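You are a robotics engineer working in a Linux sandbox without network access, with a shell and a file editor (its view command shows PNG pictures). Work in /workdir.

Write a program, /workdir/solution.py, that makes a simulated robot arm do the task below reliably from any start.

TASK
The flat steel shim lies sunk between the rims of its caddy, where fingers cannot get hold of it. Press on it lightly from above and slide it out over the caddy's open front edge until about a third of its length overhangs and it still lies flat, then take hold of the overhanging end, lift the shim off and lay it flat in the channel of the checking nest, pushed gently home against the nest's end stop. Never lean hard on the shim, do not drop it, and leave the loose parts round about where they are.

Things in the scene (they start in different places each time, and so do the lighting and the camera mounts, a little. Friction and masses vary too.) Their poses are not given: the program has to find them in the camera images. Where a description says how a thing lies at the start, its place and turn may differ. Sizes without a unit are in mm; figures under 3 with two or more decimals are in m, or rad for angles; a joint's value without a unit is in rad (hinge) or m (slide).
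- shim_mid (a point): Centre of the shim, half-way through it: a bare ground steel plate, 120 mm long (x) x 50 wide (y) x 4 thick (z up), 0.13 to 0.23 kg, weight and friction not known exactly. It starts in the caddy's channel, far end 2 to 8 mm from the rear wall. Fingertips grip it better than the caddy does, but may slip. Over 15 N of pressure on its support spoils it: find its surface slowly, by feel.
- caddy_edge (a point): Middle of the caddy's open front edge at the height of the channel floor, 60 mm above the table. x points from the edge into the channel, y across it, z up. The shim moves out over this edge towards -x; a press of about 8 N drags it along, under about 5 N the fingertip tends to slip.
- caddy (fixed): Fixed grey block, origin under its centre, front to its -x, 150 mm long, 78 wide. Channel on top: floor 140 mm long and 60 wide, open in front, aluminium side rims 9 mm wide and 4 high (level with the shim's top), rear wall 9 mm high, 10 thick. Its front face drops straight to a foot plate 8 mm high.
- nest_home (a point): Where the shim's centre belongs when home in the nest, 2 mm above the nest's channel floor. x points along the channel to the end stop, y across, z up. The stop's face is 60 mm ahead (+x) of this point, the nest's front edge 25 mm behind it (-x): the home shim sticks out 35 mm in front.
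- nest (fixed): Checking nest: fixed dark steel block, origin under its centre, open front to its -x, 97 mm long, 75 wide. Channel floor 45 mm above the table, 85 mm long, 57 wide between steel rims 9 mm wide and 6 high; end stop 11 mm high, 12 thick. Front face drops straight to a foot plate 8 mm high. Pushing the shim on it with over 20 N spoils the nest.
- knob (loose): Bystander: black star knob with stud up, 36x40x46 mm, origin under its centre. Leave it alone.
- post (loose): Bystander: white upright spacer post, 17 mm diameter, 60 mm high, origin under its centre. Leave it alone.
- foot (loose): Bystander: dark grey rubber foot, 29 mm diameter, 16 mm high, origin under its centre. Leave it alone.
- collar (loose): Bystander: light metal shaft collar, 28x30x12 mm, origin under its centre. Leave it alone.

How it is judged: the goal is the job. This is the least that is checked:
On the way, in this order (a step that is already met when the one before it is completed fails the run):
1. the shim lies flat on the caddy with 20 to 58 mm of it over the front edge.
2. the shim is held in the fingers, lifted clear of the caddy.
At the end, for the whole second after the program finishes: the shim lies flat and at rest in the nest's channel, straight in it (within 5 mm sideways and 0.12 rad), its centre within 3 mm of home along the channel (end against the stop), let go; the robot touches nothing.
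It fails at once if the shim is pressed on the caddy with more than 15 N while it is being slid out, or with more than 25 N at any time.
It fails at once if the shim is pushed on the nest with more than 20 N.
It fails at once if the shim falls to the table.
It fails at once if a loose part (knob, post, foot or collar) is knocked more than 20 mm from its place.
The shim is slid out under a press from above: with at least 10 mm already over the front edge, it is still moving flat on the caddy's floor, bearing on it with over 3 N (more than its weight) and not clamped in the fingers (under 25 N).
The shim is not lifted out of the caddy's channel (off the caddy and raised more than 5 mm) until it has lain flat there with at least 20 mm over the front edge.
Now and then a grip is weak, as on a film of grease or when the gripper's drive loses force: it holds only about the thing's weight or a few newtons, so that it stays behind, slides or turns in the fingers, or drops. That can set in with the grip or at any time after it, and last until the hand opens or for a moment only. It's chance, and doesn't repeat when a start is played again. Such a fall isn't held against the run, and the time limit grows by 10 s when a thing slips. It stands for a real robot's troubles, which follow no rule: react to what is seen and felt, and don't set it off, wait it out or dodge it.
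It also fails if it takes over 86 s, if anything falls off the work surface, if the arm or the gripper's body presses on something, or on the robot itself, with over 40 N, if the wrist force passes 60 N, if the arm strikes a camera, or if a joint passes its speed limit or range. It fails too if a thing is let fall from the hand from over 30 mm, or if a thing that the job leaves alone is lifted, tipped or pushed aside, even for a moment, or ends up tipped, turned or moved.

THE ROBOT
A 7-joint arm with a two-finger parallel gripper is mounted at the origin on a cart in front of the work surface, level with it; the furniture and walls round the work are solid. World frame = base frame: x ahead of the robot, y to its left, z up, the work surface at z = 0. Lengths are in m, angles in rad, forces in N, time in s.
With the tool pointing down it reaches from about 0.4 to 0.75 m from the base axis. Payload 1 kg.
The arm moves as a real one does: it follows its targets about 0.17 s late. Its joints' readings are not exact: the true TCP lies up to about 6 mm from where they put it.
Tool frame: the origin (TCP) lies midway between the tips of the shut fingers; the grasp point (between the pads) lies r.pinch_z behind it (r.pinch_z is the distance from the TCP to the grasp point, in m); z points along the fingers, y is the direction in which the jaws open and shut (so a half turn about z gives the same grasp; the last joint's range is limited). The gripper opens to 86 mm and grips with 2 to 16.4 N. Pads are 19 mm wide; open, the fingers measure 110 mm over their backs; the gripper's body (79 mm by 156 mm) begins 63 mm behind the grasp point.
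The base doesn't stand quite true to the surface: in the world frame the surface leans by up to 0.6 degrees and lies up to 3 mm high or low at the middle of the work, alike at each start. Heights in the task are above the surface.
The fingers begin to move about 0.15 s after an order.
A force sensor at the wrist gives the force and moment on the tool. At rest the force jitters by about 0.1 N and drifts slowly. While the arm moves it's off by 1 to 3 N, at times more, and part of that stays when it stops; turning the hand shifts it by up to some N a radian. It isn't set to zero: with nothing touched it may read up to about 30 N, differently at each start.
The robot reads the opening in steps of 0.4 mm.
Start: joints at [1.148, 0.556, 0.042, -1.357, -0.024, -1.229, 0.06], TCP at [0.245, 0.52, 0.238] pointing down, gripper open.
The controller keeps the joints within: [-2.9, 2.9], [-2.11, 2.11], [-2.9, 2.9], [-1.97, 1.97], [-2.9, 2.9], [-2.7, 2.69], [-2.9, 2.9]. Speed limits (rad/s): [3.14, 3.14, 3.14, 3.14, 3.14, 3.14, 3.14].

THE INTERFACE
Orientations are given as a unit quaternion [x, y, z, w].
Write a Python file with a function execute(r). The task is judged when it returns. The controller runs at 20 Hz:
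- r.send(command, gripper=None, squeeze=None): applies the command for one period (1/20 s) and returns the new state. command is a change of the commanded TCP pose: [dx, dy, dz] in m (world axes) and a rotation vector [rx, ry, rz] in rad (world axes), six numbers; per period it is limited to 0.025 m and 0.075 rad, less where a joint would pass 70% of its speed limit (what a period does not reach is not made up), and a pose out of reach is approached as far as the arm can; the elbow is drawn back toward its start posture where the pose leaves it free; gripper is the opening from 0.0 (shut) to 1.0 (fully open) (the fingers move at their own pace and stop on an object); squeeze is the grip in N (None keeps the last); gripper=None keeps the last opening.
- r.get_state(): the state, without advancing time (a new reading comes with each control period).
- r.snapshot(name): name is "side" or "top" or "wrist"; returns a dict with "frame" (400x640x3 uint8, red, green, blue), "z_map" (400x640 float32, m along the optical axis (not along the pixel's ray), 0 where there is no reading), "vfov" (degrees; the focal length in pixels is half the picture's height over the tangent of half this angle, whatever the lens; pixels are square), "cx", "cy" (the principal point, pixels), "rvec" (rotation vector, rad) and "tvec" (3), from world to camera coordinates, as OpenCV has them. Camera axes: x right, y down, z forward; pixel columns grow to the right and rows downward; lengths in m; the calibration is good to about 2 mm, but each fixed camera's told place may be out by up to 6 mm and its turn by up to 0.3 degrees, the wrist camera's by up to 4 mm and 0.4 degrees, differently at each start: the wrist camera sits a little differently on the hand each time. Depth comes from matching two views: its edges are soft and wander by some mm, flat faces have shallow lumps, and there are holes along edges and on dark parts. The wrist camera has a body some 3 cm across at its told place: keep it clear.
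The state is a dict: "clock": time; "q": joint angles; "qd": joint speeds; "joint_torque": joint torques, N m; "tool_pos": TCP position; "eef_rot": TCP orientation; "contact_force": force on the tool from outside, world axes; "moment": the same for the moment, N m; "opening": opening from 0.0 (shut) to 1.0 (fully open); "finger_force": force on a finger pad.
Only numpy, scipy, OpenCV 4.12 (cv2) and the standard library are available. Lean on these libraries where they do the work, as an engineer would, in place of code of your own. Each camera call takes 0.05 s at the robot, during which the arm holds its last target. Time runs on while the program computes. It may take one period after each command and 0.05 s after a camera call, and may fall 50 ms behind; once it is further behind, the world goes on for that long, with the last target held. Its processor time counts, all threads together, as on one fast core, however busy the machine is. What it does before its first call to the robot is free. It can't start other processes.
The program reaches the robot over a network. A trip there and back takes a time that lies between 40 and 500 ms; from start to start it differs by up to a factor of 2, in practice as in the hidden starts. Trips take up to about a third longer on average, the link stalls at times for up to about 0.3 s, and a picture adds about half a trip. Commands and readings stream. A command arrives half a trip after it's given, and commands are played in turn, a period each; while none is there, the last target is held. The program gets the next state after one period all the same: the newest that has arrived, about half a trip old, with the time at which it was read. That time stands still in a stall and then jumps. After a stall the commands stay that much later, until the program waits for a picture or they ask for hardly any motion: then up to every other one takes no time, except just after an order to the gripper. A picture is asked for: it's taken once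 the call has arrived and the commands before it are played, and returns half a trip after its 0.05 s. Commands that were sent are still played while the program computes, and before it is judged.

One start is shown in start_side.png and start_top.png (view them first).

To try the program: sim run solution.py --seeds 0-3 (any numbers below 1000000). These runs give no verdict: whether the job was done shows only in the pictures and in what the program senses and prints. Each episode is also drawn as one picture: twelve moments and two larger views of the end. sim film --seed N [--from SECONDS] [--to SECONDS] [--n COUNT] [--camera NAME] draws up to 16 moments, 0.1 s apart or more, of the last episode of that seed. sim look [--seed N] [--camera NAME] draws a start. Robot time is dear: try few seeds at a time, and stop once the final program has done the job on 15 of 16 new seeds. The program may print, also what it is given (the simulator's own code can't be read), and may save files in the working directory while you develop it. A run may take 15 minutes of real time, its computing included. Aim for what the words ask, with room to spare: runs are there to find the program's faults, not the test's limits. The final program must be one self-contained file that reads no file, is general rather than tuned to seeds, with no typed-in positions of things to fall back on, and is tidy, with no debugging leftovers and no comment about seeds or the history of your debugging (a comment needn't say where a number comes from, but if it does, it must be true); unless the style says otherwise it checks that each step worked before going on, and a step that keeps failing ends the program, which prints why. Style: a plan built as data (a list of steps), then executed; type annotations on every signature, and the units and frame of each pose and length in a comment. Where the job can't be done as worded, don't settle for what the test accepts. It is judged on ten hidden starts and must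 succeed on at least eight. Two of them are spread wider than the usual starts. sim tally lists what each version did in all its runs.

View /workdir/start_side.png

View /workdir/start_top.png

```bash
cd /workdir; ls -la; sim --help; sim run --help; sim film --help; sim look --help; python3 -V; nproc
```

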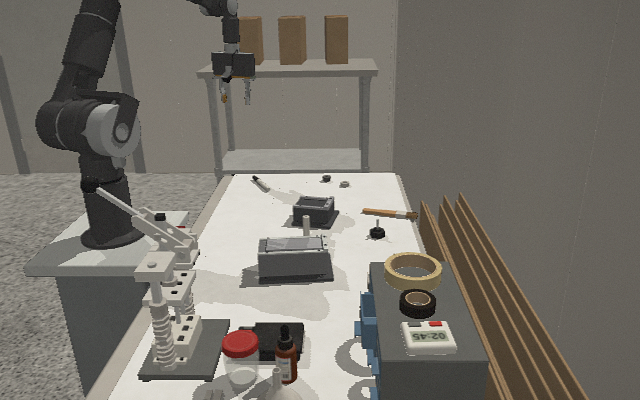

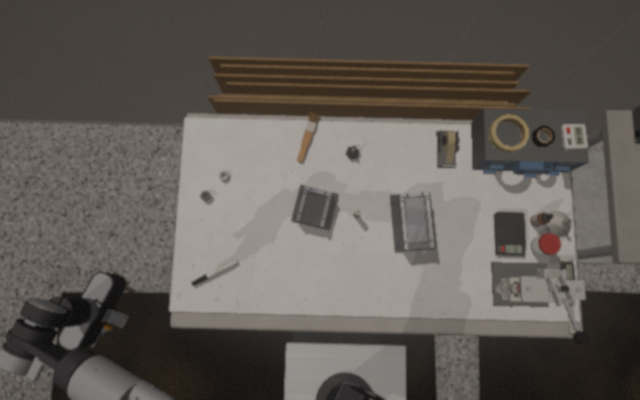

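```text
total 736
drwxr-xr-x  3 agent agent   4096 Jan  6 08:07 .
drwxr-xr-x 23 root  root    4096 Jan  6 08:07 ..
drwxr-xr-x  2 agent agent   4096 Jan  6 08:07 pics
-rw-r--r--  1 agent agent 419895 Jan  1  1970 start_side.png
-rw-r--r--  1 agent agent 315938 Jan  1  1970 start_top.png
usage: sim [-h] {run,look,film,tally} ...

positional arguments:
  {run,look,film,tally}

options:
  -h, --help            show this help message and exit
usage: sim run [-h] [--seeds SEEDS] [--film] program

positional arguments:
  program

options:
  -h, --help     show this help message and exit
  --seeds SEEDS
  --film
usage: sim film [-h] [--seed SEED] [--from START] [--to STOP] [--n N]
                [--camera CAMERA]

options:
  -h, --help       show this help message and exit
  --seed SEED
  --from START
  --to STOP
  --n N
  --camera CAMERA
usage: sim look [-h] [--seed SEED] [--camera CAMERA]

options:
  -h, --help       show this help message and exit
  --seed SEED
  --camera CAMERA
Python 3.13.15
4
```

```bash
cd /workdir; mkdir -p d; cat > p0.py <<'E'
import numpy as np, pickle, time, os
def execute(r):
    out={}
    s=r.get_state(); print(s, r.pinch_z, [a for a in dir(r) if not a.startswith('_')])
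    for n in ['top','side','wrist']:
        out[n]=r.snapshot(n); print(n,{k:v for k,v in out[n].items() if k not in('frame','z_map')}, r.get_state()['clock'])
    out['s']=r.get_state()
    k=len(os.listdir('/workdir/d'))
    pickle.dump(out,open(f'/workdir/d/s{k}.pkl','wb'))
E
sim run p0.py --seeds 0-5; ls d pics; sim tally
```

```text
seed 0: ran (1.67 s)
  peaks (forces smoothed over 0.04 s; joint_speed as a share of its limit): {'wrist_N': 0.17, 'joint_speed': 0.0}
  printed:
    {'clock': 0.0, 'q': array([ 1.14741338,  0.55586262,  0.04353853, -1.36541319, -0.02165851,
           -1.22923186,  0.06033083]), 'qd': array([-0.00601854, -0.00129867, -0.00421989, -0.00070419, -0.00087494,
            0.00250712,  0.00044606]), 'joint_torque': array([ 9.93089237e-03, -4.01827222e+01, -1.71054505e+00,  8.96876311e+00,
           -6.31008611e-01, -1.10149612e-01,  6.33672955e-02]), 'tool_pos': array([0.24235495, 0.51751161, 0.23548701]), 'eef_rot': array([ 0.8441757 ,  0.53604855, -0.00417005,  0.00139667]), 'contact_force': array([  6.24950497,  12.06010296, -20.20376912]), 'moment': array([ 0.29145904, -0.36853551, -0.13127503]), 'finger_force': 0.0, 'opening': 0.9988543371522095} 0.0115 ['Unreachable', 'get_state', 'pinch_z', 'send', 'snapshot']
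    top {'vfov': 43.9421006397693, 'cx': 318.2939235533695, 'cy': 199.9358122743647, 'rvec': array([ 2.12377171, -2.11846545,  0.20114952]), 'tvec': array([0.07974155, 0.53594346, 1.28319228])} 0.1
    side {'vfov': 42.91385695992663, 'cx': 323.72733633563075, 'cy': 198.523036821923, 'rvec': array([ 1.95274177,  0.01793309, -0.03766005]), 'tvec': array([-0.51298274,  0.09214246,  1.29996441])} 0.2167
    wrist {'vfov': 71.02102534561064, 'cx': 314.246762333895, 'cy': 200.60036313501212, 'rvec': array([-2.77213293,  0.61798598,  0.1002797 ]), 'tvec': array([0.00321053, 0.50518358, 0.55977792])} 0.3583
seed 1: ran (1.74 s)
  peaks (forces smoothed over 0.04 s; joint_speed as a share of its limit): {'wrist_N': 0.17, 'joint_speed': 0.0}
  printed:
    {'clock': 0.0, 'q': array([ 1.14743282,  0.55588044,  0.04351141, -1.36543255, -0.02165301,
           -1.22918042,  0.06029239]), 'qd': array([-0.00576674, -0.00065919, -0.00093465,  0.00078546, -0.0006588 ,
            0.00120007,  0.00093938]), 'joint_torque': array([ 1.91273643e-02, -4.01142917e+01, -1.67764802e+00,  9.05022195e+00,
           -5.70051603e-01, -8.38675115e-02,  6.22958581e-02]), 'tool_pos': array([0.24235728, 0.51751538, 0.23547157]), 'eef_rot': array([ 0.84416682,  0.5360626 , -0.00416215,  0.00139591]), 'contact_force': array([  1.8093634 , -11.46262945,  -5.20888105]), 'moment': array([-0.12384607,  0.04137114, -0.14652   ]), 'finger_force': 0.0, 'opening': 0.9988543371522095} 0.0115 ['Unreachable', 'get_state', 'pinch_z', 'send', 'snapshot']
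    top {'vfov': 43.9421006397693, 'cx': 318.2939235533695, 'cy': 199.9358122743647, 'rvec': array([ 2.11541356, -2.15609935,  0.17937745]), 'tvec': array([0.0735853 , 0.50186591, 1.29186297])} 0.1167
    side {'vfov': 42.91385695992663, 'cx': 323.72733633563075, 'cy': 198.523036821923, 'rvec': array([ 1.98576594,  0.04294776, -0.03841636]), 'tvec': array([-0.51590687,  0.06304534,  1.31399603])} 0.2667
    wrist {'vfov': 71.02102534561064, 'cx': 314.246762333895, 'cy': 200.60036313501212, 'rvec': array([-2.77228423,  0.61747803,  0.10046412]), 'tvec': array([0.00331018, 0.50520821, 0.55976069])} 0.4083
seed 2: ran (1.72 s)
  peaks (forces smoothed over 0.04 s; joint_speed as a share of its limit): {'wrist_N': 0.17, 'joint_speed': 0.0}
  printed:
    {'clock': 0.0, 'q': array([ 1.147459  ,  0.5558811 ,  0.04352392, -1.36541501, -0.02167417,
           -1.22916482,  0.06030535]), 'qd': array([-3.22320832e-03,  2.78423919e-05, -1.76188999e-03, -1.95952802e-03,
           -8.71362722e-04,  3.21462836e-04,  4.07102717e-04]), 'joint_torque': array([ 8.69638023e-03, -4.01771031e+01, -1.77992279e+00,  8.96801670e+00,
           -6.12261349e-01, -1.05505332e-01, -1.06510929e-02]), 'tool_pos': array([0.24234895, 0.51753474, 0.23547713]), 'eef_rot': array([ 0.84415867,  0.53607558, -0.0041449 ,  0.00139184]), 'contact_force': array([ -0.46682524,  -4.39643792, -17.32911564]), 'moment': array([ 0.16878073,  0.22990538, -0.06386855]), 'finger_force': 0.0, 'opening': 0.9988543371522095} 0.0115 ['Unreachable', 'get_state', 'pinch_z', 'send', 'snapshot']
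    top {'vfov': 43.9421006397693, 'cx': 318.2939235533695, 'cy': 199.9358122743647, 'rvec': array([ 2.08825371, -2.15193674,  0.18779876]), 'tvec': array([0.08463366, 0.51802533, 1.31188971])} 0.1083
    side {'vfov': 42.91385695992663, 'cx': 323.72733633563075, 'cy': 198.523036821923, 'rvec': array([ 1.9508462 ,  0.02784285, -0.03567532]), 'tvec': array([-0.53174408,  0.1072453 ,  1.30929873])} 0.2583
    wrist {'vfov': 71.02102534561064, 'cx': 314.246762333895, 'cy': 200.60036313501212, 'rvec': array([-2.7722216 ,  0.61764901,  0.10040651]), 'tvec': array([0.00327209, 0.50519575, 0.55976714])} 0.3917
seed 3: ran (1.69 s)
  peaks (forces smoothed over 0.04 s; joint_speed as a share of its limit): {'wrist_N': 0.17, 'joint_speed': 0.0}
  printed:
    {'clock': 0.0, 'q': array([ 1.14744014,  0.55587761,  0.0435045 , -1.36541722, -0.02162684,
           -1.22919067,  0.06031148]), 'qd': array([-0.00412203,  0.00036769, -0.00313363, -0.00155861, -0.0017056 ,
           -0.00115469,  0.00018255]), 'joint_torque': array([  0.07817116, -40.14788094,  -1.74419599,   8.90552237,
            -0.61404042,  -0.06578656,   0.07657759]), 'tool_pos': array([0.24235069, 0.51752082, 0.23547752]), 'eef_rot': array([ 0.84417402,  0.53605127, -0.00416507,  0.00138528]), 'contact_force': array([ 5.6819105 , -0.03446319,  0.50792849]), 'moment': array([ 0.00106892, -0.07824612, -0.04056116]), 'finger_force': 0.0, 'opening': 0.9988543371522095} 0.0115 ['Unreachable', 'get_state', 'pinch_z', 'send', 'snapshot']
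    top {'vfov': 43.9421006397693, 'cx': 318.2939235533695, 'cy': 199.9358122743647, 'rvec': array([ 2.11404518, -2.14174768,  0.1767083 ]), 'tvec': array([0.07535754, 0.51689138, 1.31079498])} 0.1083
    side {'vfov': 42.91385695992663, 'cx': 323.72733633563075, 'cy': 198.523036821923, 'rvec': array([1.96988153, 0.05481064, 0.00509532]), 'tvec': array([-0.53243933,  0.05753852,  1.30277416])} 0.2333
    wrist {'vfov': 71.02102534561064, 'cx': 314.246762333895, 'cy': 200.60036313501212, 'rvec': array([-2.77215677,  0.61785324,  0.10033348]), 'tvec': array([0.00323603, 0.50517976, 0.55977585])} 0.3667
seed 4: ran (1.68 s)
  peaks (forces smoothed over 0.04 s; joint_speed as a share of its limit): {'wrist_N': 0.17, 'joint_speed': 0.0}
  printed:
    {'clock': 0.0, 'q': array([ 1.14743741,  0.55588126,  0.04351843, -1.36540162, -0.02164896,
           -1.22919199,  0.06026929]), 'qd': array([-0.00479447, -0.00135019, -0.00358434, -0.00029808, -0.00104519,
           -0.0004519 ,  0.00017808]), 'joint_torque': array([ 3.32538480e-02, -4.02324842e+01, -1.76920271e+00,  8.98056605e+00,
           -6.45170293e-01, -1.54179918e-02, -2.72283691e-02]), 'tool_pos': array([0.24235465, 0.51752774, 0.23548073]), 'eef_rot': array([ 0.84415837,  0.53607597, -0.00415673,  0.00138744]), 'contact_force': array([-14.12782115,  -1.17105479,  -4.27952819]), 'moment': array([ 0.02161611,  0.43137952, -0.16032569]), 'finger_force': 0.0, 'opening': 0.9988543371522095} 0.0115 ['Unreachable', 'get_state', 'pinch_z', 'send', 'snapshot']
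    top {'vfov': 43.9421006397693, 'cx': 318.2939235533695, 'cy': 199.9358122743647, 'rvec': array([ 2.08714654, -2.15614714,  0.20740116]), 'tvec': array([0.07639174, 0.53624165, 1.27459558])} 0.1
    side {'vfov': 42.91385695992663, 'cx': 323.72733633563075, 'cy': 198.523036821923, 'rvec': array([ 1.96512417,  0.05622511, -0.00338437]), 'tvec': array([-0.531224  ,  0.0766975 ,  1.30146365])} 0.225
    wrist {'vfov': 71.02102534561064, 'cx': 314.246762333895, 'cy': 200.60036313501212, 'rvec': array([-2.77214295,  0.6179104 ,  0.10031146]), 'tvec': array([0.00322403, 0.50517793, 0.55977613])} 0.3583
seed 5: ran (1.71 s)
  peaks (forces smoothed over 0.04 s; joint_speed as a share of its limit): {'wrist_N': 0.17, 'joint_speed': 0.0}
  printed:
    {'clock': 0.0, 'q': array([ 1.1474416 ,  0.55586064,  0.04351337, -1.36544687, -0.02164526,
           -1.22921643,  0.0602634 ]), 'qd': array([-0.0051412 , -0.00211191, -0.00227019, -0.00073103, -0.0009466 ,
           -0.00227873, -0.00082027]), 'joint_torque': array([  0.06179603, -40.24910483,  -1.70648509,   8.87402422,
            -0.65751874,  -0.12249993,   0.09129274]), 'tool_pos': array([0.2423436 , 0.51750365, 0.23547785]), 'eef_rot': array([ 0.84415679,  0.53607827, -0.00417673,  0.00140175]), 'contact_force': array([  2.77994313, -14.19244129,  -2.76775365]), 'moment': array([-0.84333316, -0.28011133,  0.60048887]), 'finger_force': 0.0, 'opening': 0.9988543371522095} 0.0115 ['Unreachable', 'get_state', 'pinch_z', 'send', 'snapshot']
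    top {'vfov': 43.9421006397693, 'cx': 318.2939235533695, 'cy': 199.9358122743647, 'rvec': array([ 2.09614138, -2.13822032,  0.20876887]), 'tvec': array([0.07585398, 0.52468117, 1.30570923])} 0.1167
    side {'vfov': 42.91385695992663, 'cx': 323.72733633563075, 'cy': 198.523036821923, 'rvec': array([ 1.95270852,  0.04386711, -0.05123135]), 'tvec': array([-0.51352761,  0.09182329,  1.3208092 ])} 0.2417
    wrist {'vfov': 71.02102534561064, 'cx': 314.246762333895, 'cy': 200.60036313501212, 'rvec': array([-2.77219757,  0.61771895,  0.10038237]), 'tvec': array([0.00326014, 0.50518992, 0.55977098])} 0.3833
6 run
d:
s0.pkl
s1.pkl
s2.pkl
s3.pkl
s4.pkl
s5.pkl

pics:
version 1, p0.py: 6 runs, on seeds 0-5; peak wrist force 0 N, highest fall 0 mm, largest shift of a thing to be left alone 0 mm
The program as it stands hasn't run.
```

```bash
cd /workdir; cat > v.py <<'E'
import numpy as np, pickle, cv2
from scipy.spatial.transform import Rotation as R
def cloud(s):
    f=200/np.tan(np.radians(s['vfov'])/2); v,u=np.mgrid[:400,:640]; z=s['z_map']
    P=np.stack([(u-s['cx'])/f*z,(v-s['cy'])/f*z,z],-1)
    Rm=R.from_rotvec(s['rvec']).as_matrix()
    return (P-s['tvec'])@Rm, z>0
def hm(s,lo=-.01,hi=.08):
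    P,ok=cloud(s); im=cv2.applyColorMap(np.clip((P[...,2]-lo)/(hi-lo)*255,0,255).astype('u1'),cv2.COLORMAP_TURBO); im[~ok]=0; return im
if __name__=='__main__':
    rows=[]
    for k in range(6):
        o=pickle.load(open(f'd/s{k}.pkl','rb'))
        s=o['top']; s2=o['side']
        rows.append(np.hstack([s['frame'][100:340,160:560,::-1],hm(s)[100:340,160:560],s2['frame'][130:370,150:500,::-1],hm(s2)[130:370,150:500]]))
    cv2.imwrite('a.png',np.vstack(rows))
    s=o['wrist']; cv2.imwrite('b.png',np.hstack([s['frame'][...,::-1],hm(s,-.05,.35)]))
    Rc=R.from_rotvec(s['rvec']).as_matrix(); c=-Rc.T@s['tvec']; T=R.from_quat(o['s']['eef_rot']).as_matrix()
    print(T, T.T@(c-o['s']['tool_pos']), T.T@Rc.T)
    for n in ['top','side']:
        s=o[n];Rc=R.from_rotvec(s['rvec']).as_matrix(); print(-Rc.T@s['tvec'])
E
python3 v.py
```

View /workdir/a.png

View /workdir/b.png

```text
[[ 0.4249434   0.90520203 -0.00569125]
 [ 0.90517963 -0.4249754  -0.00676326]
 [-0.00854076 -0.0022776  -0.99996093]] [ 0.07835476 -0.00154598 -0.14560783] [[-4.43354233e-05 -9.55562695e-01 -2.94787946e-01]
 [ 9.99999558e-01  2.34593401e-04 -9.10838144e-04]
 [ 9.39518259e-04 -2.94787856e-01  9.55562262e-01]]
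[0.25983247 0.06695958 1.38344652]
[ 0.58714279 -1.16070137  0.56983747]
```

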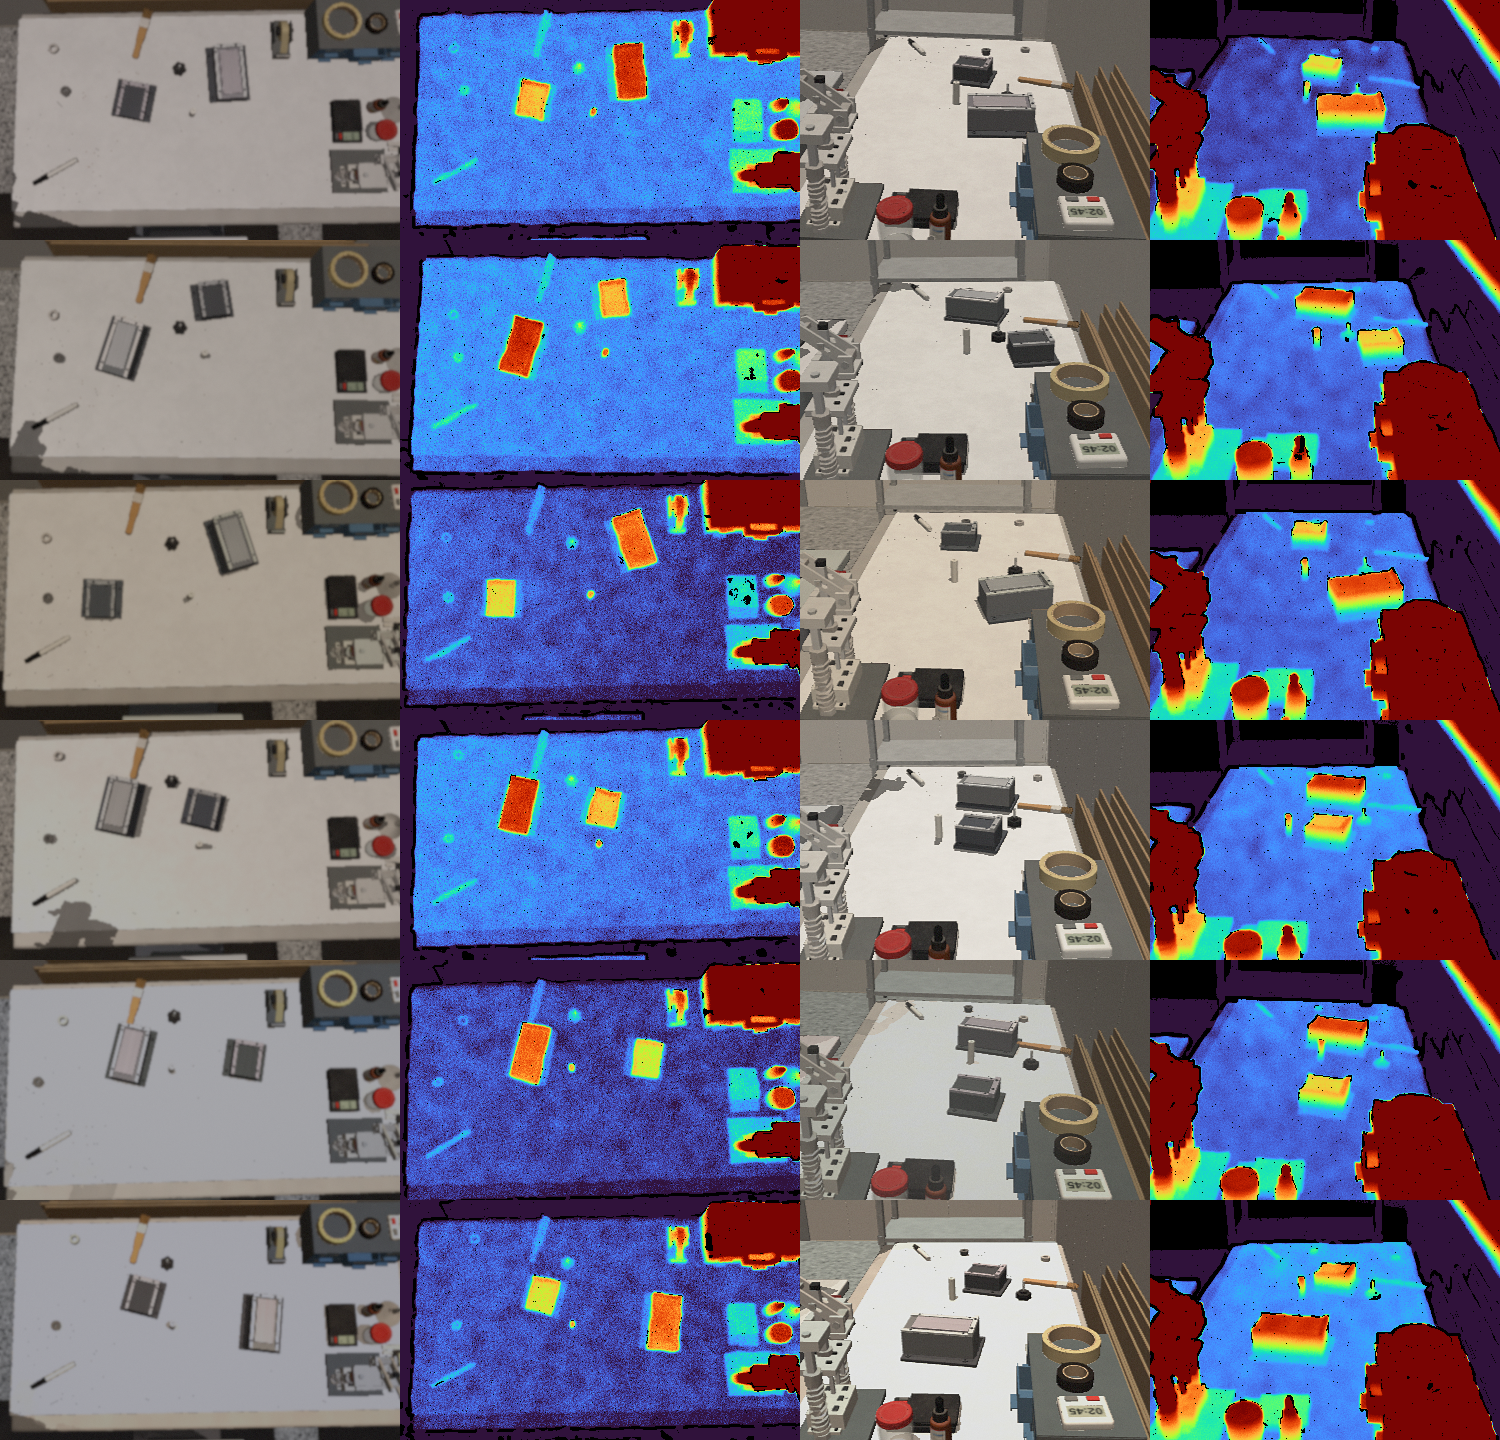

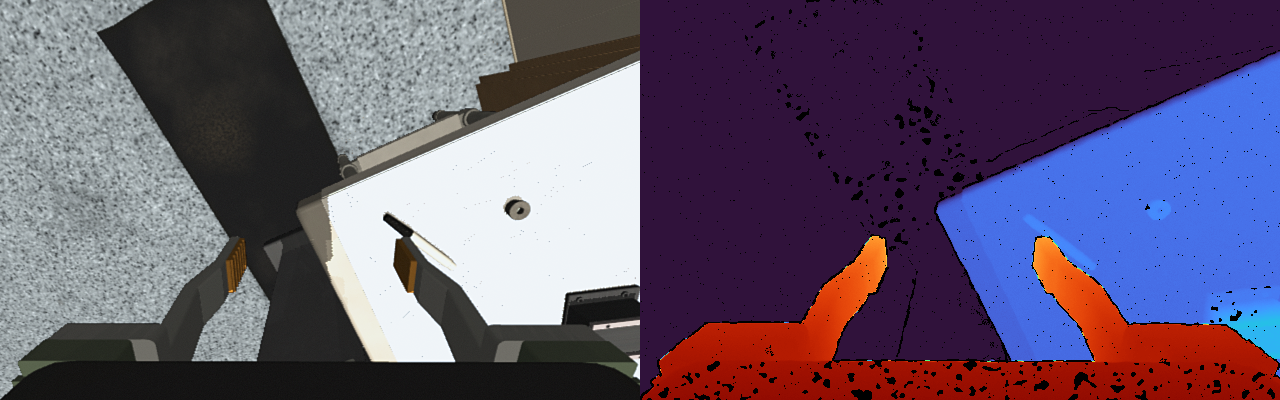

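```bash
cd /workdir; cat > lib0.py <<'E'
import numpy as np, pickle, cv2, os
from scipy.spatial.transform import Rotation as R
def cloud(s):
    f=200/np.tan(np.radians(s['vfov'])/2); v,u=np.mgrid[:400,:640]; z=s['z_map']
    P=np.stack([(u-s['cx'])/f*z,(v-s['cy'])/f*z,z],-1)
    Rm=R.from_rotvec(s['rvec']).as_matrix()
    return (P-s['tvec'])@Rm, z>0
def coarse(s):
    P,ok=cloud(s)
    near=ok&(P[...,0]>.3)&(P[...,0]<.85)&(abs(P[...,1])<.5)
    z0=np.median(P[near][:,2]); h=cv2.medianBlur(np.where(ok,P[...,2]-z0,0).astype('f4'),5)
    m=(near&(h>.032)).astype('u1'); m=cv2.morphologyEx(m,cv2.MORPH_CLOSE,np.ones((3,3)));m=cv2.morphologyEx(m,cv2.MORPH_OPEN,cv2.getStructuringElement(cv2.MORPH_ELLIPSE,(13,13)))
    n,l=cv2.connectedComponents(m); c=[]
    for i in range(1,n):
        p=P[(l==i)&ok]; (x,y),(a,b),t=cv2.minAreaRect(p[:,:2].astype('f4'))
        t=np.radians(t)
        if a<b:a,b,t=b,a,t+np.pi/2
        t=(t+np.pi/2)%np.pi-np.pi/2
        c.append((x,y,t,a,b,np.median(p[:,2])-z0))
    c=np.array(c)
    return [c[np.argmin(np.abs((c[:,3:]-d)*[1,1,2]).sum(1))] for d in ([.15,.078,.064],[.097,.075,.047])],z0
def down(yaw): return R.from_euler('z',yaw)*R.from_euler('x',np.pi)
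E
cat > p1.py <<'E'
exec(open('/workdir/lib0.py').read())
def execute(r):
    log=[];out={'log':log,'shots':[]}
    def send(c,tag='',**k):
        s=r.send(list(c),**k); log.append((tag,np.array(c),s)); return s
    def hold(n,tag='',**k):
        for _ in range(n): s=send(np.zeros(6),tag,**k)
        return s
    def move(p,yaw,v=.3,tag='mv',**k):
        for it in range(2):
            s=r.get_state(); d=np.r_[p-s['tool_pos'],(down(yaw)*R.from_quat(s['eef_rot']).inv()).as_rotvec()]
            n=int(max(np.linalg.norm(d[:3])/v,np.linalg.norm(d[3:])/.8)*20*1.5)+4
            w=np.diff(.5-.5*np.cos(np.linspace(0,np.pi,n+1)))
            for a in w: send(d*a,tag,**k)
            s=hold(10,tag)
            print(tag,it,np.round((s['tool_pos']-p)*1e3,1),s['clock'])
    def shot(tag):
        out['shots'].append((tag,r.snapshot('wrist'),r.get_state()))
    out['top']=r.snapshot('top');(c,n),z0=coarse(out['top']); print(c,n,z0); out['c']=c;out['n']=n
    def at(f,x,y,z): return np.array([f[0]+x*np.cos(f[2])-y*np.sin(f[2]),f[1]+x*np.sin(f[2])+y*np.cos(f[2]),z])
    move(at(n,-.06,0,.16),n[2]); shot('nest_hi')
    move(at(n,-.06,0,.09),n[2]); shot('nest_lo')
    move(at(n,-.06,0,.12),n[2],gripper=0.); shot('nest_shut')
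    move(at(c,-.06,0,.13),c[2],gripper=1.); shot('caddy')
    move(at(c,.01,0,.08),c[2],gripper=0.,squeeze=16); shot('caddy_shut')
    f0=np.mean([send(np.zeros(6),'z')['contact_force'] for _ in range(6)],0)
    for i in range(150):
        s=send([0,0,-.00025,0,0,0],'desc')
        if s['contact_force'][2]-f0[2]>4: break
    hold(15,'hold')
    for i in range(30):
        s=r.get_state(); send([0,0,np.clip((s['contact_force'][2]-f0[2]-8.5)*1e-5,-1e-4,1e-4),0,0,0],'press')
    for i in range(75):
        s=r.get_state(); send([-.00075*np.cos(c[2]),-.00075*np.sin(c[2]),np.clip((s['contact_force'][2]-f0[2]-8.5)*1e-5,-1e-4,1e-4),0,0,0],'slide')
    hold(10,'hold')
    for i in range(20): send([0,0,.0005,0,0,0],'up')
    hold(10,'hold')
    move(at(c,-.09,0,.11),c[2],gripper=1.); shot('slid')
    out['f0']=f0
    k=len(os.listdir('/workdir/d'))
    pickle.dump(out,open(f'/workdir/d/p{k}.pkl','wb'))
E
sim run p1.py --seeds 0-1; ls d pics
```

```text
seed 0: ran (27.62 s)
  peaks (forces smoothed over 0.04 s; joint_speed as a share of its limit): {'wrist_N': 18.83, 'joint_speed': 0.23}
  printed:
    [ 0.52152836  0.18170132 -0.29960988  0.15815583  0.08597493  0.06167078] [ 0.65802056 -0.0710066   0.0404665   0.10419568  0.07821393  0.04474314] 0.007130580881754007
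    mv 0 [3.2 3.  1.6] 4.25
    mv 1 [-0.5 -0.4  1.5] 4.9417
    mv 0 [ 0.4 -0.1  0.9] 6.125
    mv 1 [-0.8  0.  -1.9] 6.8333
    mv 0 [-0.  -0.   0.8] 7.8
    mv 1 [ 1.1 -0.1  0.8] 8.5
    mv 0 [-0.8 -0.5 -0.3] 10.825
    mv 1 [-0.3  0.8 -0.3] 11.525
    mv 0 [-0.5  0.3  0.3] 12.775
    mv 1 [ 0.8 -0.3 -0.5] 13.475
    mv 0 [ 0.6 -0.1 -0.1] 25.4417
    mv 1 [-0.4  0.3  0.3] 26.1417
seed 1: ran (27.36 s)
  peaks (forces smoothed over 0.04 s; joint_speed as a share of its limit): {'wrist_N': 19.26, 'joint_speed': 0.23}
  printed:
    [ 0.61209875 -0.14501023  0.26551834  0.15504579  0.08858803  0.06047376] [ 0.46056125  0.22041701 -0.05320716  0.09863594  0.07552852  0.04637976] -0.0010313229236644569
    mv 0 [2.8 1.4 2.3] 3.0167
    mv 1 [-0.2  1.2  0.6] 3.7167
    mv 0 [0.5 0.3 1. ] 4.9333
    mv 1 [-0.5 -0.2 -0.9] 5.6333
    mv 0 [-0.5 -0.  -0.7] 6.6333
    mv 1 [0.5 0.  0.7] 7.3333
    mv 0 [-0.1  0.6 -0.1] 10.2417
    mv 1 [ 0.9 -0.7 -0.9] 10.9417
    mv 0 [-0.1 -0.6  2. ] 12.2
    mv 1 [ 0.8  2.1 -0.7] 12.9083
    mv 0 [ 0.7  0.4 -0.1] 25.1667
    mv 1 [-0.3 -0.6  0.3] 25.8583
seed 0 drawn, picture: /workdir/pics/film_8_0.png
seed 1 drawn, picture: /workdir/pics/film_8_1.png
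2 run
d:
p6.pkl
p7.pkl
s0.pkl
s1.pkl
s2.pkl
s3.pkl
s4.pkl
s5.pkl

pics:
film_8_0.png
film_8_1.png
```

```bash
cd /workdir; cat > v1.py <<'E'
from v import *
import matplotlib
E
python3 -c "import matplotlib" ; cat > v1.py <<'E'
from v import *
o=pickle.load(open('d/p6.pkl','rb'))
rows=[np.hstack([s['frame'][...,::-1],hm(s,.035,.08)]) for t,s,_ in o['shots']]
cv2.imwrite('a.png',np.vstack([rows[i] for i in (0,1,2)]));cv2.imwrite('b.png',np.vstack([rows[i] for i in (3,4,5)]))
for fn in ['d/p6.pkl','d/p7.pkl']:
  o=pickle.load(open(fn,'rb')); cz=0
  L=[l for l in o['log'] if l[0] in('z','desc','hold','press','slide','up')]
  for i,(t,c,s) in enumerate(L):
    cz+=c[2]
    if i%3==0: print(t,round(s['clock'],2),round(cz*1e3,2),np.round(s['tool_pos']*1e3,2),np.round(s['contact_force']-o['f0'],1))
E
python3 v1.py
```

View /workdir/a.png

View /workdir/b.png

```text
z 13.63 0.0 [532.   178.53  79.36] [-0.1 -0.  -0. ]
z 13.78 0.0 [532.14 178.6   79.34] [-0.  0.  0.]
desc 13.93 -0.25 [532.26 178.65  79.26] [-0.1  0.1  0.1]
desc 14.08 -1.0 [532.53 178.74  79.16] [-0.1  0.1  0.3]
desc 14.24 -1.75 [531.7  178.43  78.38] [-0.1  0.  -0. ]
desc 14.39 -2.5 [531.59 178.38  77.94] [-0.  -0.1 -0. ]
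desc 14.54 -3.25 [531.62 178.39  77.6 ] [-0.  -0.2  0. ]
desc 14.69 -4.0 [531.7  178.42  77.28] [-0.  -0.1 -0.1]
desc 14.83 -4.75 [531.82 178.5   77.  ] [-0.2 -0.1 -0.1]
desc 14.98 -5.5 [532.01 178.51  76.66] [-0.2 -0.1 -0. ]
desc 15.14 -6.25 [531.49 178.34  74.76] [-0.4  0.  -0. ]
desc 15.29 -7.0 [531.46 178.33  73.68] [-0.1  0.1  0. ]
desc 15.43 -7.75 [531.42 178.33  72.86] [ 0.  -0.2 -0. ]
desc 15.59 -8.5 [531.4  178.31  72.02] [-0.  -0.4  0.1]
desc 15.74 -9.25 [531.39 178.33  71.24] [ 0.5 -0.1  0.1]
desc 15.89 -10.0 [531.41 178.32  70.52] [ 0.2 -0.  -0.1]
desc 16.04 -10.75 [531.4  178.3   69.75] [ 0.2 -0.1  0.1]
desc 16.19 -11.5 [531.41 178.3   69.01] [ 0.3  0.1 -0.1]
desc 16.34 -12.25 [531.41 178.31  68.33] [-0.2  0.   1.5]
desc 16.49 -13.0 [531.46 178.29  68.3 ] [-1.2 -0.   4.2]
hold 16.64 -13.0 [531.48 178.34  68.27] [-2.1  0.1  7.2]
hold 16.79 -13.0 [531.45 178.32  68.24] [-2.6 -0.1  8.1]
hold 16.94 -13.0 [531.49 178.32  68.27] [-2.8  0.   8.7]
hold 17.09 -13.0 [531.48 178.33  68.25] [-2.7 -0.   9.2]
hold 17.24 -13.0 [531.49 178.33  68.25] [-2.7  0.1  9.4]
press 17.39 -12.97 [531.47 178.3   68.24] [-2.7 -0.1  9.7]
press 17.54 -12.94 [531.47 178.32  68.25] [-2.9 -0.  10.1]
press 17.68 -12.89 [531.47 178.33  68.23] [-3.1  0.1 10.1]
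press 17.84 -12.84 [531.47 178.34  68.24] [-3.1  0.1 10.3]
press 17.99 -12.79 [531.48 178.31  68.24] [-3.1  0.1 10.6]
press 18.13 -12.72 [531.48 178.32  68.22] [-3.2  0.1 10.8]
press 18.29 -12.65 [531.47 178.32  68.24] [-3.2  0.1 10.9]
press 18.43 -12.58 [531.48 178.34  68.24] [-3.4 -0.  11.1]
press 18.59 -12.5 [531.46 178.3   68.23] [-3.4  0.  11.4]
press 18.74 -12.41 [531.46 178.34  68.22] [-3.4 -0.1 11.5]
slide 18.89 -12.32 [531.47 178.3   68.22] [-3.3  0.1 11.8]
slide 19.04 -12.21 [531.46 178.3   68.2 ] [-2.8  0.4 14.5]
slide 19.19 -11.98 [531.45 178.32  68.17] [-2.6  1.1 19.2]
slide 19.34 -11.7 [531.45 178.31  68.2 ] [-0.   0.  15.9]
slide 19.49 -11.5 [531.39 178.35  68.2 ] [ 3.2 -1.4 13. ]
slide 19.63 -11.39 [530.88 178.59  68.25] [ 4.8 -1.4 11.4]
slide 19.79 -11.31 [528.31 179.75  68.23] [ 4.4 -1.8 11.2]
slide 19.93 -11.23 [526.13 180.74  68.22] [ 4.5 -1.9 11.1]
slide 20.08 -11.16 [524.04 181.5   68.23] [ 4.6 -1.2 10.3]
slide 20.23 -11.1 [521.83 182.16  68.21] [ 4.3 -1.4 10.1]
slide 20.38 -11.05 [519.56 182.9   68.21] [ 4.6 -1.5 10.1]
slide 20.54 -11.0 [517.15 183.64  68.19] [ 4.6 -1.4 10.2]
slide 20.68 -10.96 [515.02 184.29  68.18] [ 4.8 -1.5  9.6]
slide 20.84 -10.92 [512.65 185.05  68.16] [ 4.4 -1.4 10. ]
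slide 20.98 -10.89 [510.54 185.69  68.17] [ 4.2 -1.6  9.7]
slide 21.14 -10.86 [508.18 186.46  68.16] [ 4.2 -1.   9.7]
slide 21.29 -10.82 [505.94 187.13  68.16] [ 4.2 -0.8  9.4]
slide 21.44 -10.79 [503.73 187.83  68.16] [ 4.  -1.   9.6]
slide 21.58 -10.76 [501.62 188.47  68.15] [ 4.  -1.   8.9]
slide 21.74 -10.75 [499.27 189.19  68.15] [ 4.2 -1.1  9. ]
slide 21.89 -10.73 [497.06 189.88  68.13] [ 4.1 -1.5  9.1]
slide 22.04 -10.7 [494.83 190.58  68.11] [ 3.9 -1.2  9.2]
slide 22.19 -10.68 [492.62 191.28  68.11] [ 4.1 -1.1  8.7]
slide 22.33 -10.67 [490.56 191.9   68.11] [ 4.3 -1.   9. ]
slide 22.49 -10.66 [488.21 192.62  68.1 ] [ 3.8 -1.2  8.7]
hold 22.64 -10.66 [486.   193.34  68.12] [ 3.5 -1.5  8.7]
hold 22.79 -10.66 [485.08 193.64  68.1 ] [ 4.1 -1.3  8.4]
hold 22.94 -10.66 [484.91 193.66  68.09] [ 4.1 -1.2  8.6]
up 23.09 -9.66 [484.93 193.66  68.11] [ 4.2 -1.3  8.4]
up 23.24 -8.16 [484.69 193.73  68.11] [ 3.6 -1.1  7.6]
up 23.39 -6.66 [482.88 194.26  68.12] [ 2.4 -0.5  3.8]
up 23.53 -5.16 [476.87 194.62  68.23] [ 0.4  0.6 -0.7]
up 23.69 -3.66 [476.31 194.46  71.41] [-0.6 -0.4  0.2]
up 23.81 -2.16 [475.9  194.48  73.23] [ 0.5  0.1 -0.3]
up 23.99 -0.66 [475.26 194.06  75.36] [ 0.1  0.  -0.4]
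hold 24.06 -0.66 [475.33 194.06  76.13] [-0.1  0.1 -0.9]
hold 24.06 -0.66 [475.33 194.06  76.13] [-0.1  0.1 -0.9]
hold 24.44 -0.66 [477.36 194.8   78.68] [ 0.1 -0.2 -0. ]
z 13.12 0.0 [ 622.42 -141.6    79.2 ] [ 0.1 -0.  -0.1]
z 13.27 0.0 [ 622.44 -141.86   79.16] [ 0.1  0.1 -0.1]
desc 13.41 -0.25 [ 622.53 -141.95   79.12] [-0.  -0.2 -0.2]
desc 13.57 -1.0 [ 622.7 -142.    79.1] [ 0.1 -0.1  0. ]
desc 13.71 -1.75 [ 622.79 -142.02   78.98] [ 0.2 -0.1 -0.1]
desc 13.87 -2.5 [ 622.01 -141.86   77.99] [ 0.3  0.2 -0.5]
desc 14.01 -3.25 [ 622.11 -141.86   77.6 ] [ 0.2 -0.1 -0.4]
desc 14.16 -4.0 [ 622.19 -141.86   77.21] [ 0.1  0.2 -0. ]
desc 14.31 -4.75 [ 622.26 -141.89   76.84] [ 0.1  0.1 -0.2]
desc 14.46 -5.5 [ 622.45 -141.93   76.54] [-0.2  0.3 -0.3]
desc 14.61 -6.25 [ 622.   -141.81   74.69] [ 0.1  0.2 -0.3]
desc 14.77 -7.0 [ 622.01 -141.83   73.63] [ 0.2  0.1 -0.3]
desc 14.91 -7.75 [ 621.98 -141.82   72.8 ] [-0.   0.1 -0.1]
desc 15.06 -8.5 [ 621.98 -141.83   72.03] [ 0.1  0.1 -0.2]
desc 15.21 -9.25 [ 621.97 -141.83   71.26] [-0.2 -0.3 -0.3]
desc 15.37 -10.0 [ 621.95 -141.82   70.45] [ 0.1 -0.4 -0.1]
desc 15.51 -10.75 [ 621.97 -141.81   69.74] [ 0.1 -0.  -0.2]
desc 15.67 -11.5 [ 621.94 -141.82   68.94] [-0.2 -0.2 -0.5]
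desc 15.81 -12.25 [ 621.98 -141.84   68.5 ] [ 0.   0.  -0.4]
desc 15.96 -13.0 [ 621.95 -141.82   67.77] [-0.3 -0.1  0. ]
desc 16.11 -13.75 [ 622.   -141.83   67.7 ] [-1.2 -0.   2.3]
hold 16.26 -14.25 [ 621.98 -141.85   67.64] [-2.2  0.8  6. ]
hold 16.41 -14.25 [ 622.   -141.84   67.63] [-3.   1.1  8.4]
hold 16.56 -14.25 [ 622.01 -141.85   67.63] [-3.2  1.3  8.8]
hold 16.71 -14.25 [ 622.01 -141.86   67.63] [-3.3  1.4  9.2]
hold 16.86 -14.25 [ 622.   -141.82   67.6 ] [-3.4  1.4  9.5]
press 17.01 -14.24 [ 622.01 -141.82   67.63] [-3.4  1.4  9.8]
press 17.16 -14.19 [ 622.01 -141.83   67.61] [-3.4  1.4 10.1]
press 17.32 -14.15 [ 622.01 -141.83   67.61] [-3.5  1.5 10.2]
press 17.47 -14.09 [ 622.01 -141.81   67.6 ] [-3.6  1.5 10.3]
press 17.61 -14.04 [ 622.01 -141.8    67.62] [-3.7  1.6 10.5]
press 17.76 -13.98 [ 622.   -141.82   67.62] [-3.6  1.6 10.6]
press 17.91 -13.91 [ 622.   -141.82   67.59] [-3.6  1.6 10.8]
press 18.07 -13.84 [ 622.01 -141.82   67.6 ] [-3.8  1.7 11. ]
press 18.21 -13.77 [ 622.   -141.84   67.6 ] [-3.9  1.7 10.9]
press 18.37 -13.69 [ 622.03 -141.82   67.62] [-3.7  1.6 11.3]
slide 18.51 -13.61 [ 622.   -141.85   67.61] [-3.9  1.6 11.3]
slide 18.67 -13.53 [ 621.99 -141.83   67.6 ] [-3.4  1.6 12. ]
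slide 18.81 -13.38 [ 621.99 -141.86   67.57] [-2.9  2.3 16.6]
slide 18.97 -13.1 [ 621.97 -141.85   67.54] [-1.6  2.5 18.2]
slide 19.11 -12.83 [ 621.98 -141.84   67.58] [ 0.5  2.2 15.9]
slide 19.26 -12.63 [ 621.93 -141.84   67.58] [ 3.   1.9 13.7]
slide 19.41 -12.49 [ 621.62 -141.9    67.61] [ 5.   1.4 12.1]
slide 19.57 -12.39 [ 619.32 -142.65   67.59] [ 4.8  0.9 11.4]
slide 19.71 -12.3 [ 617.43 -142.97   67.6 ] [ 4.4  0.4 11.5]
slide 19.86 -12.22 [ 615.28 -143.3    67.58] [ 4.7  0.6 10.9]
slide 20.02 -12.14 [ 612.85 -143.77   67.56] [ 4.5  1.  10.9]
slide 20.16 -12.07 [ 610.74 -144.23   67.57] [ 4.5  1.4 11. ]
slide 20.32 -12.0 [ 608.33 -144.8    67.55] [ 4.4  1.1 10.5]
slide 20.46 -11.94 [ 606.2  -145.33   67.55] [ 4.9  1.1 10.1]
slide 20.62 -11.88 [ 603.79 -145.91   67.5 ] [ 4.3  0.7 10.4]
slide 20.76 -11.82 [ 601.68 -146.46   67.51] [ 4.2  0.8 10.5]
slide 20.91 -11.76 [ 599.42 -147.11   67.49] [4.  0.6 9.9]
slide 21.06 -11.72 [ 597.14 -147.84   67.48] [ 4.2  0.8 10.2]
slide 21.22 -11.68 [ 594.74 -148.56   67.48] [4.3 0.7 9.7]
slide 21.36 -11.64 [ 592.61 -149.2    67.48] [4.3 0.9 9.6]
slide 21.51 -11.6 [ 590.37 -149.84   67.47] [4.  0.9 9.4]
slide 21.67 -11.57 [ 588.01 -150.5    67.45] [4.1 0.8 9.8]
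slide 21.81 -11.53 [ 585.87 -151.12   67.42] [4.3 0.8 9.8]
slide 21.97 -11.5 [ 583.53 -151.75   67.44] [3.8 0.7 9. ]
slide 22.11 -11.48 [ 581.4  -152.35   67.41] [4.3 1.  9.1]
hold 22.26 -11.47 [ 579.18 -152.93   67.39] [4.5 0.9 9.2]
hold 22.41 -11.47 [ 577.01 -153.53   67.38] [3.8 0.8 9. ]
hold 22.56 -11.47 [ 576.45 -153.66   67.39] [4.2 0.6 9.2]
hold 22.71 -11.47 [ 576.34 -153.7    67.39] [4.  0.9 9.1]
up 22.86 -9.97 [ 576.28 -153.74   67.39] [4.  1.1 9.4]
up 23.02 -8.47 [ 575.64 -153.88   67.4 ] [3.4 0.9 7.4]
up 23.16 -6.97 [ 574.34 -154.17   67.42] [ 2.8 -0.1  4.1]
up 23.31 -5.47 [ 568.13 -154.2    67.52] [ 0.2 -0.1  0.7]
up 23.46 -3.97 [ 566.42 -155.55   70.06] [ 0.2 -0.  -0.1]
up 23.62 -2.47 [ 565.79 -155.89   72.76] [ 0.2 -0.1 -0.2]
hold 23.76 -1.47 [ 565.28 -155.98   74.43] [ 0.2 -0.  -0.3]
hold 23.91 -1.47 [ 566.25 -156.46   76.53] [-0.1 -0.1 -0.4]
hold 24.07 -1.47 [ 566.98 -156.65   77.44] [ 0.   0.1 -0.6]
hold 24.21 -1.47 [ 567.3  -156.8    77.66] [-0.1 -0.1 -0.3]
Traceback (most recent call last):
  File "<string>", line 1, in <module>
    import matplotlib
ModuleNotFoundError: No module named 'matplotlib'
```

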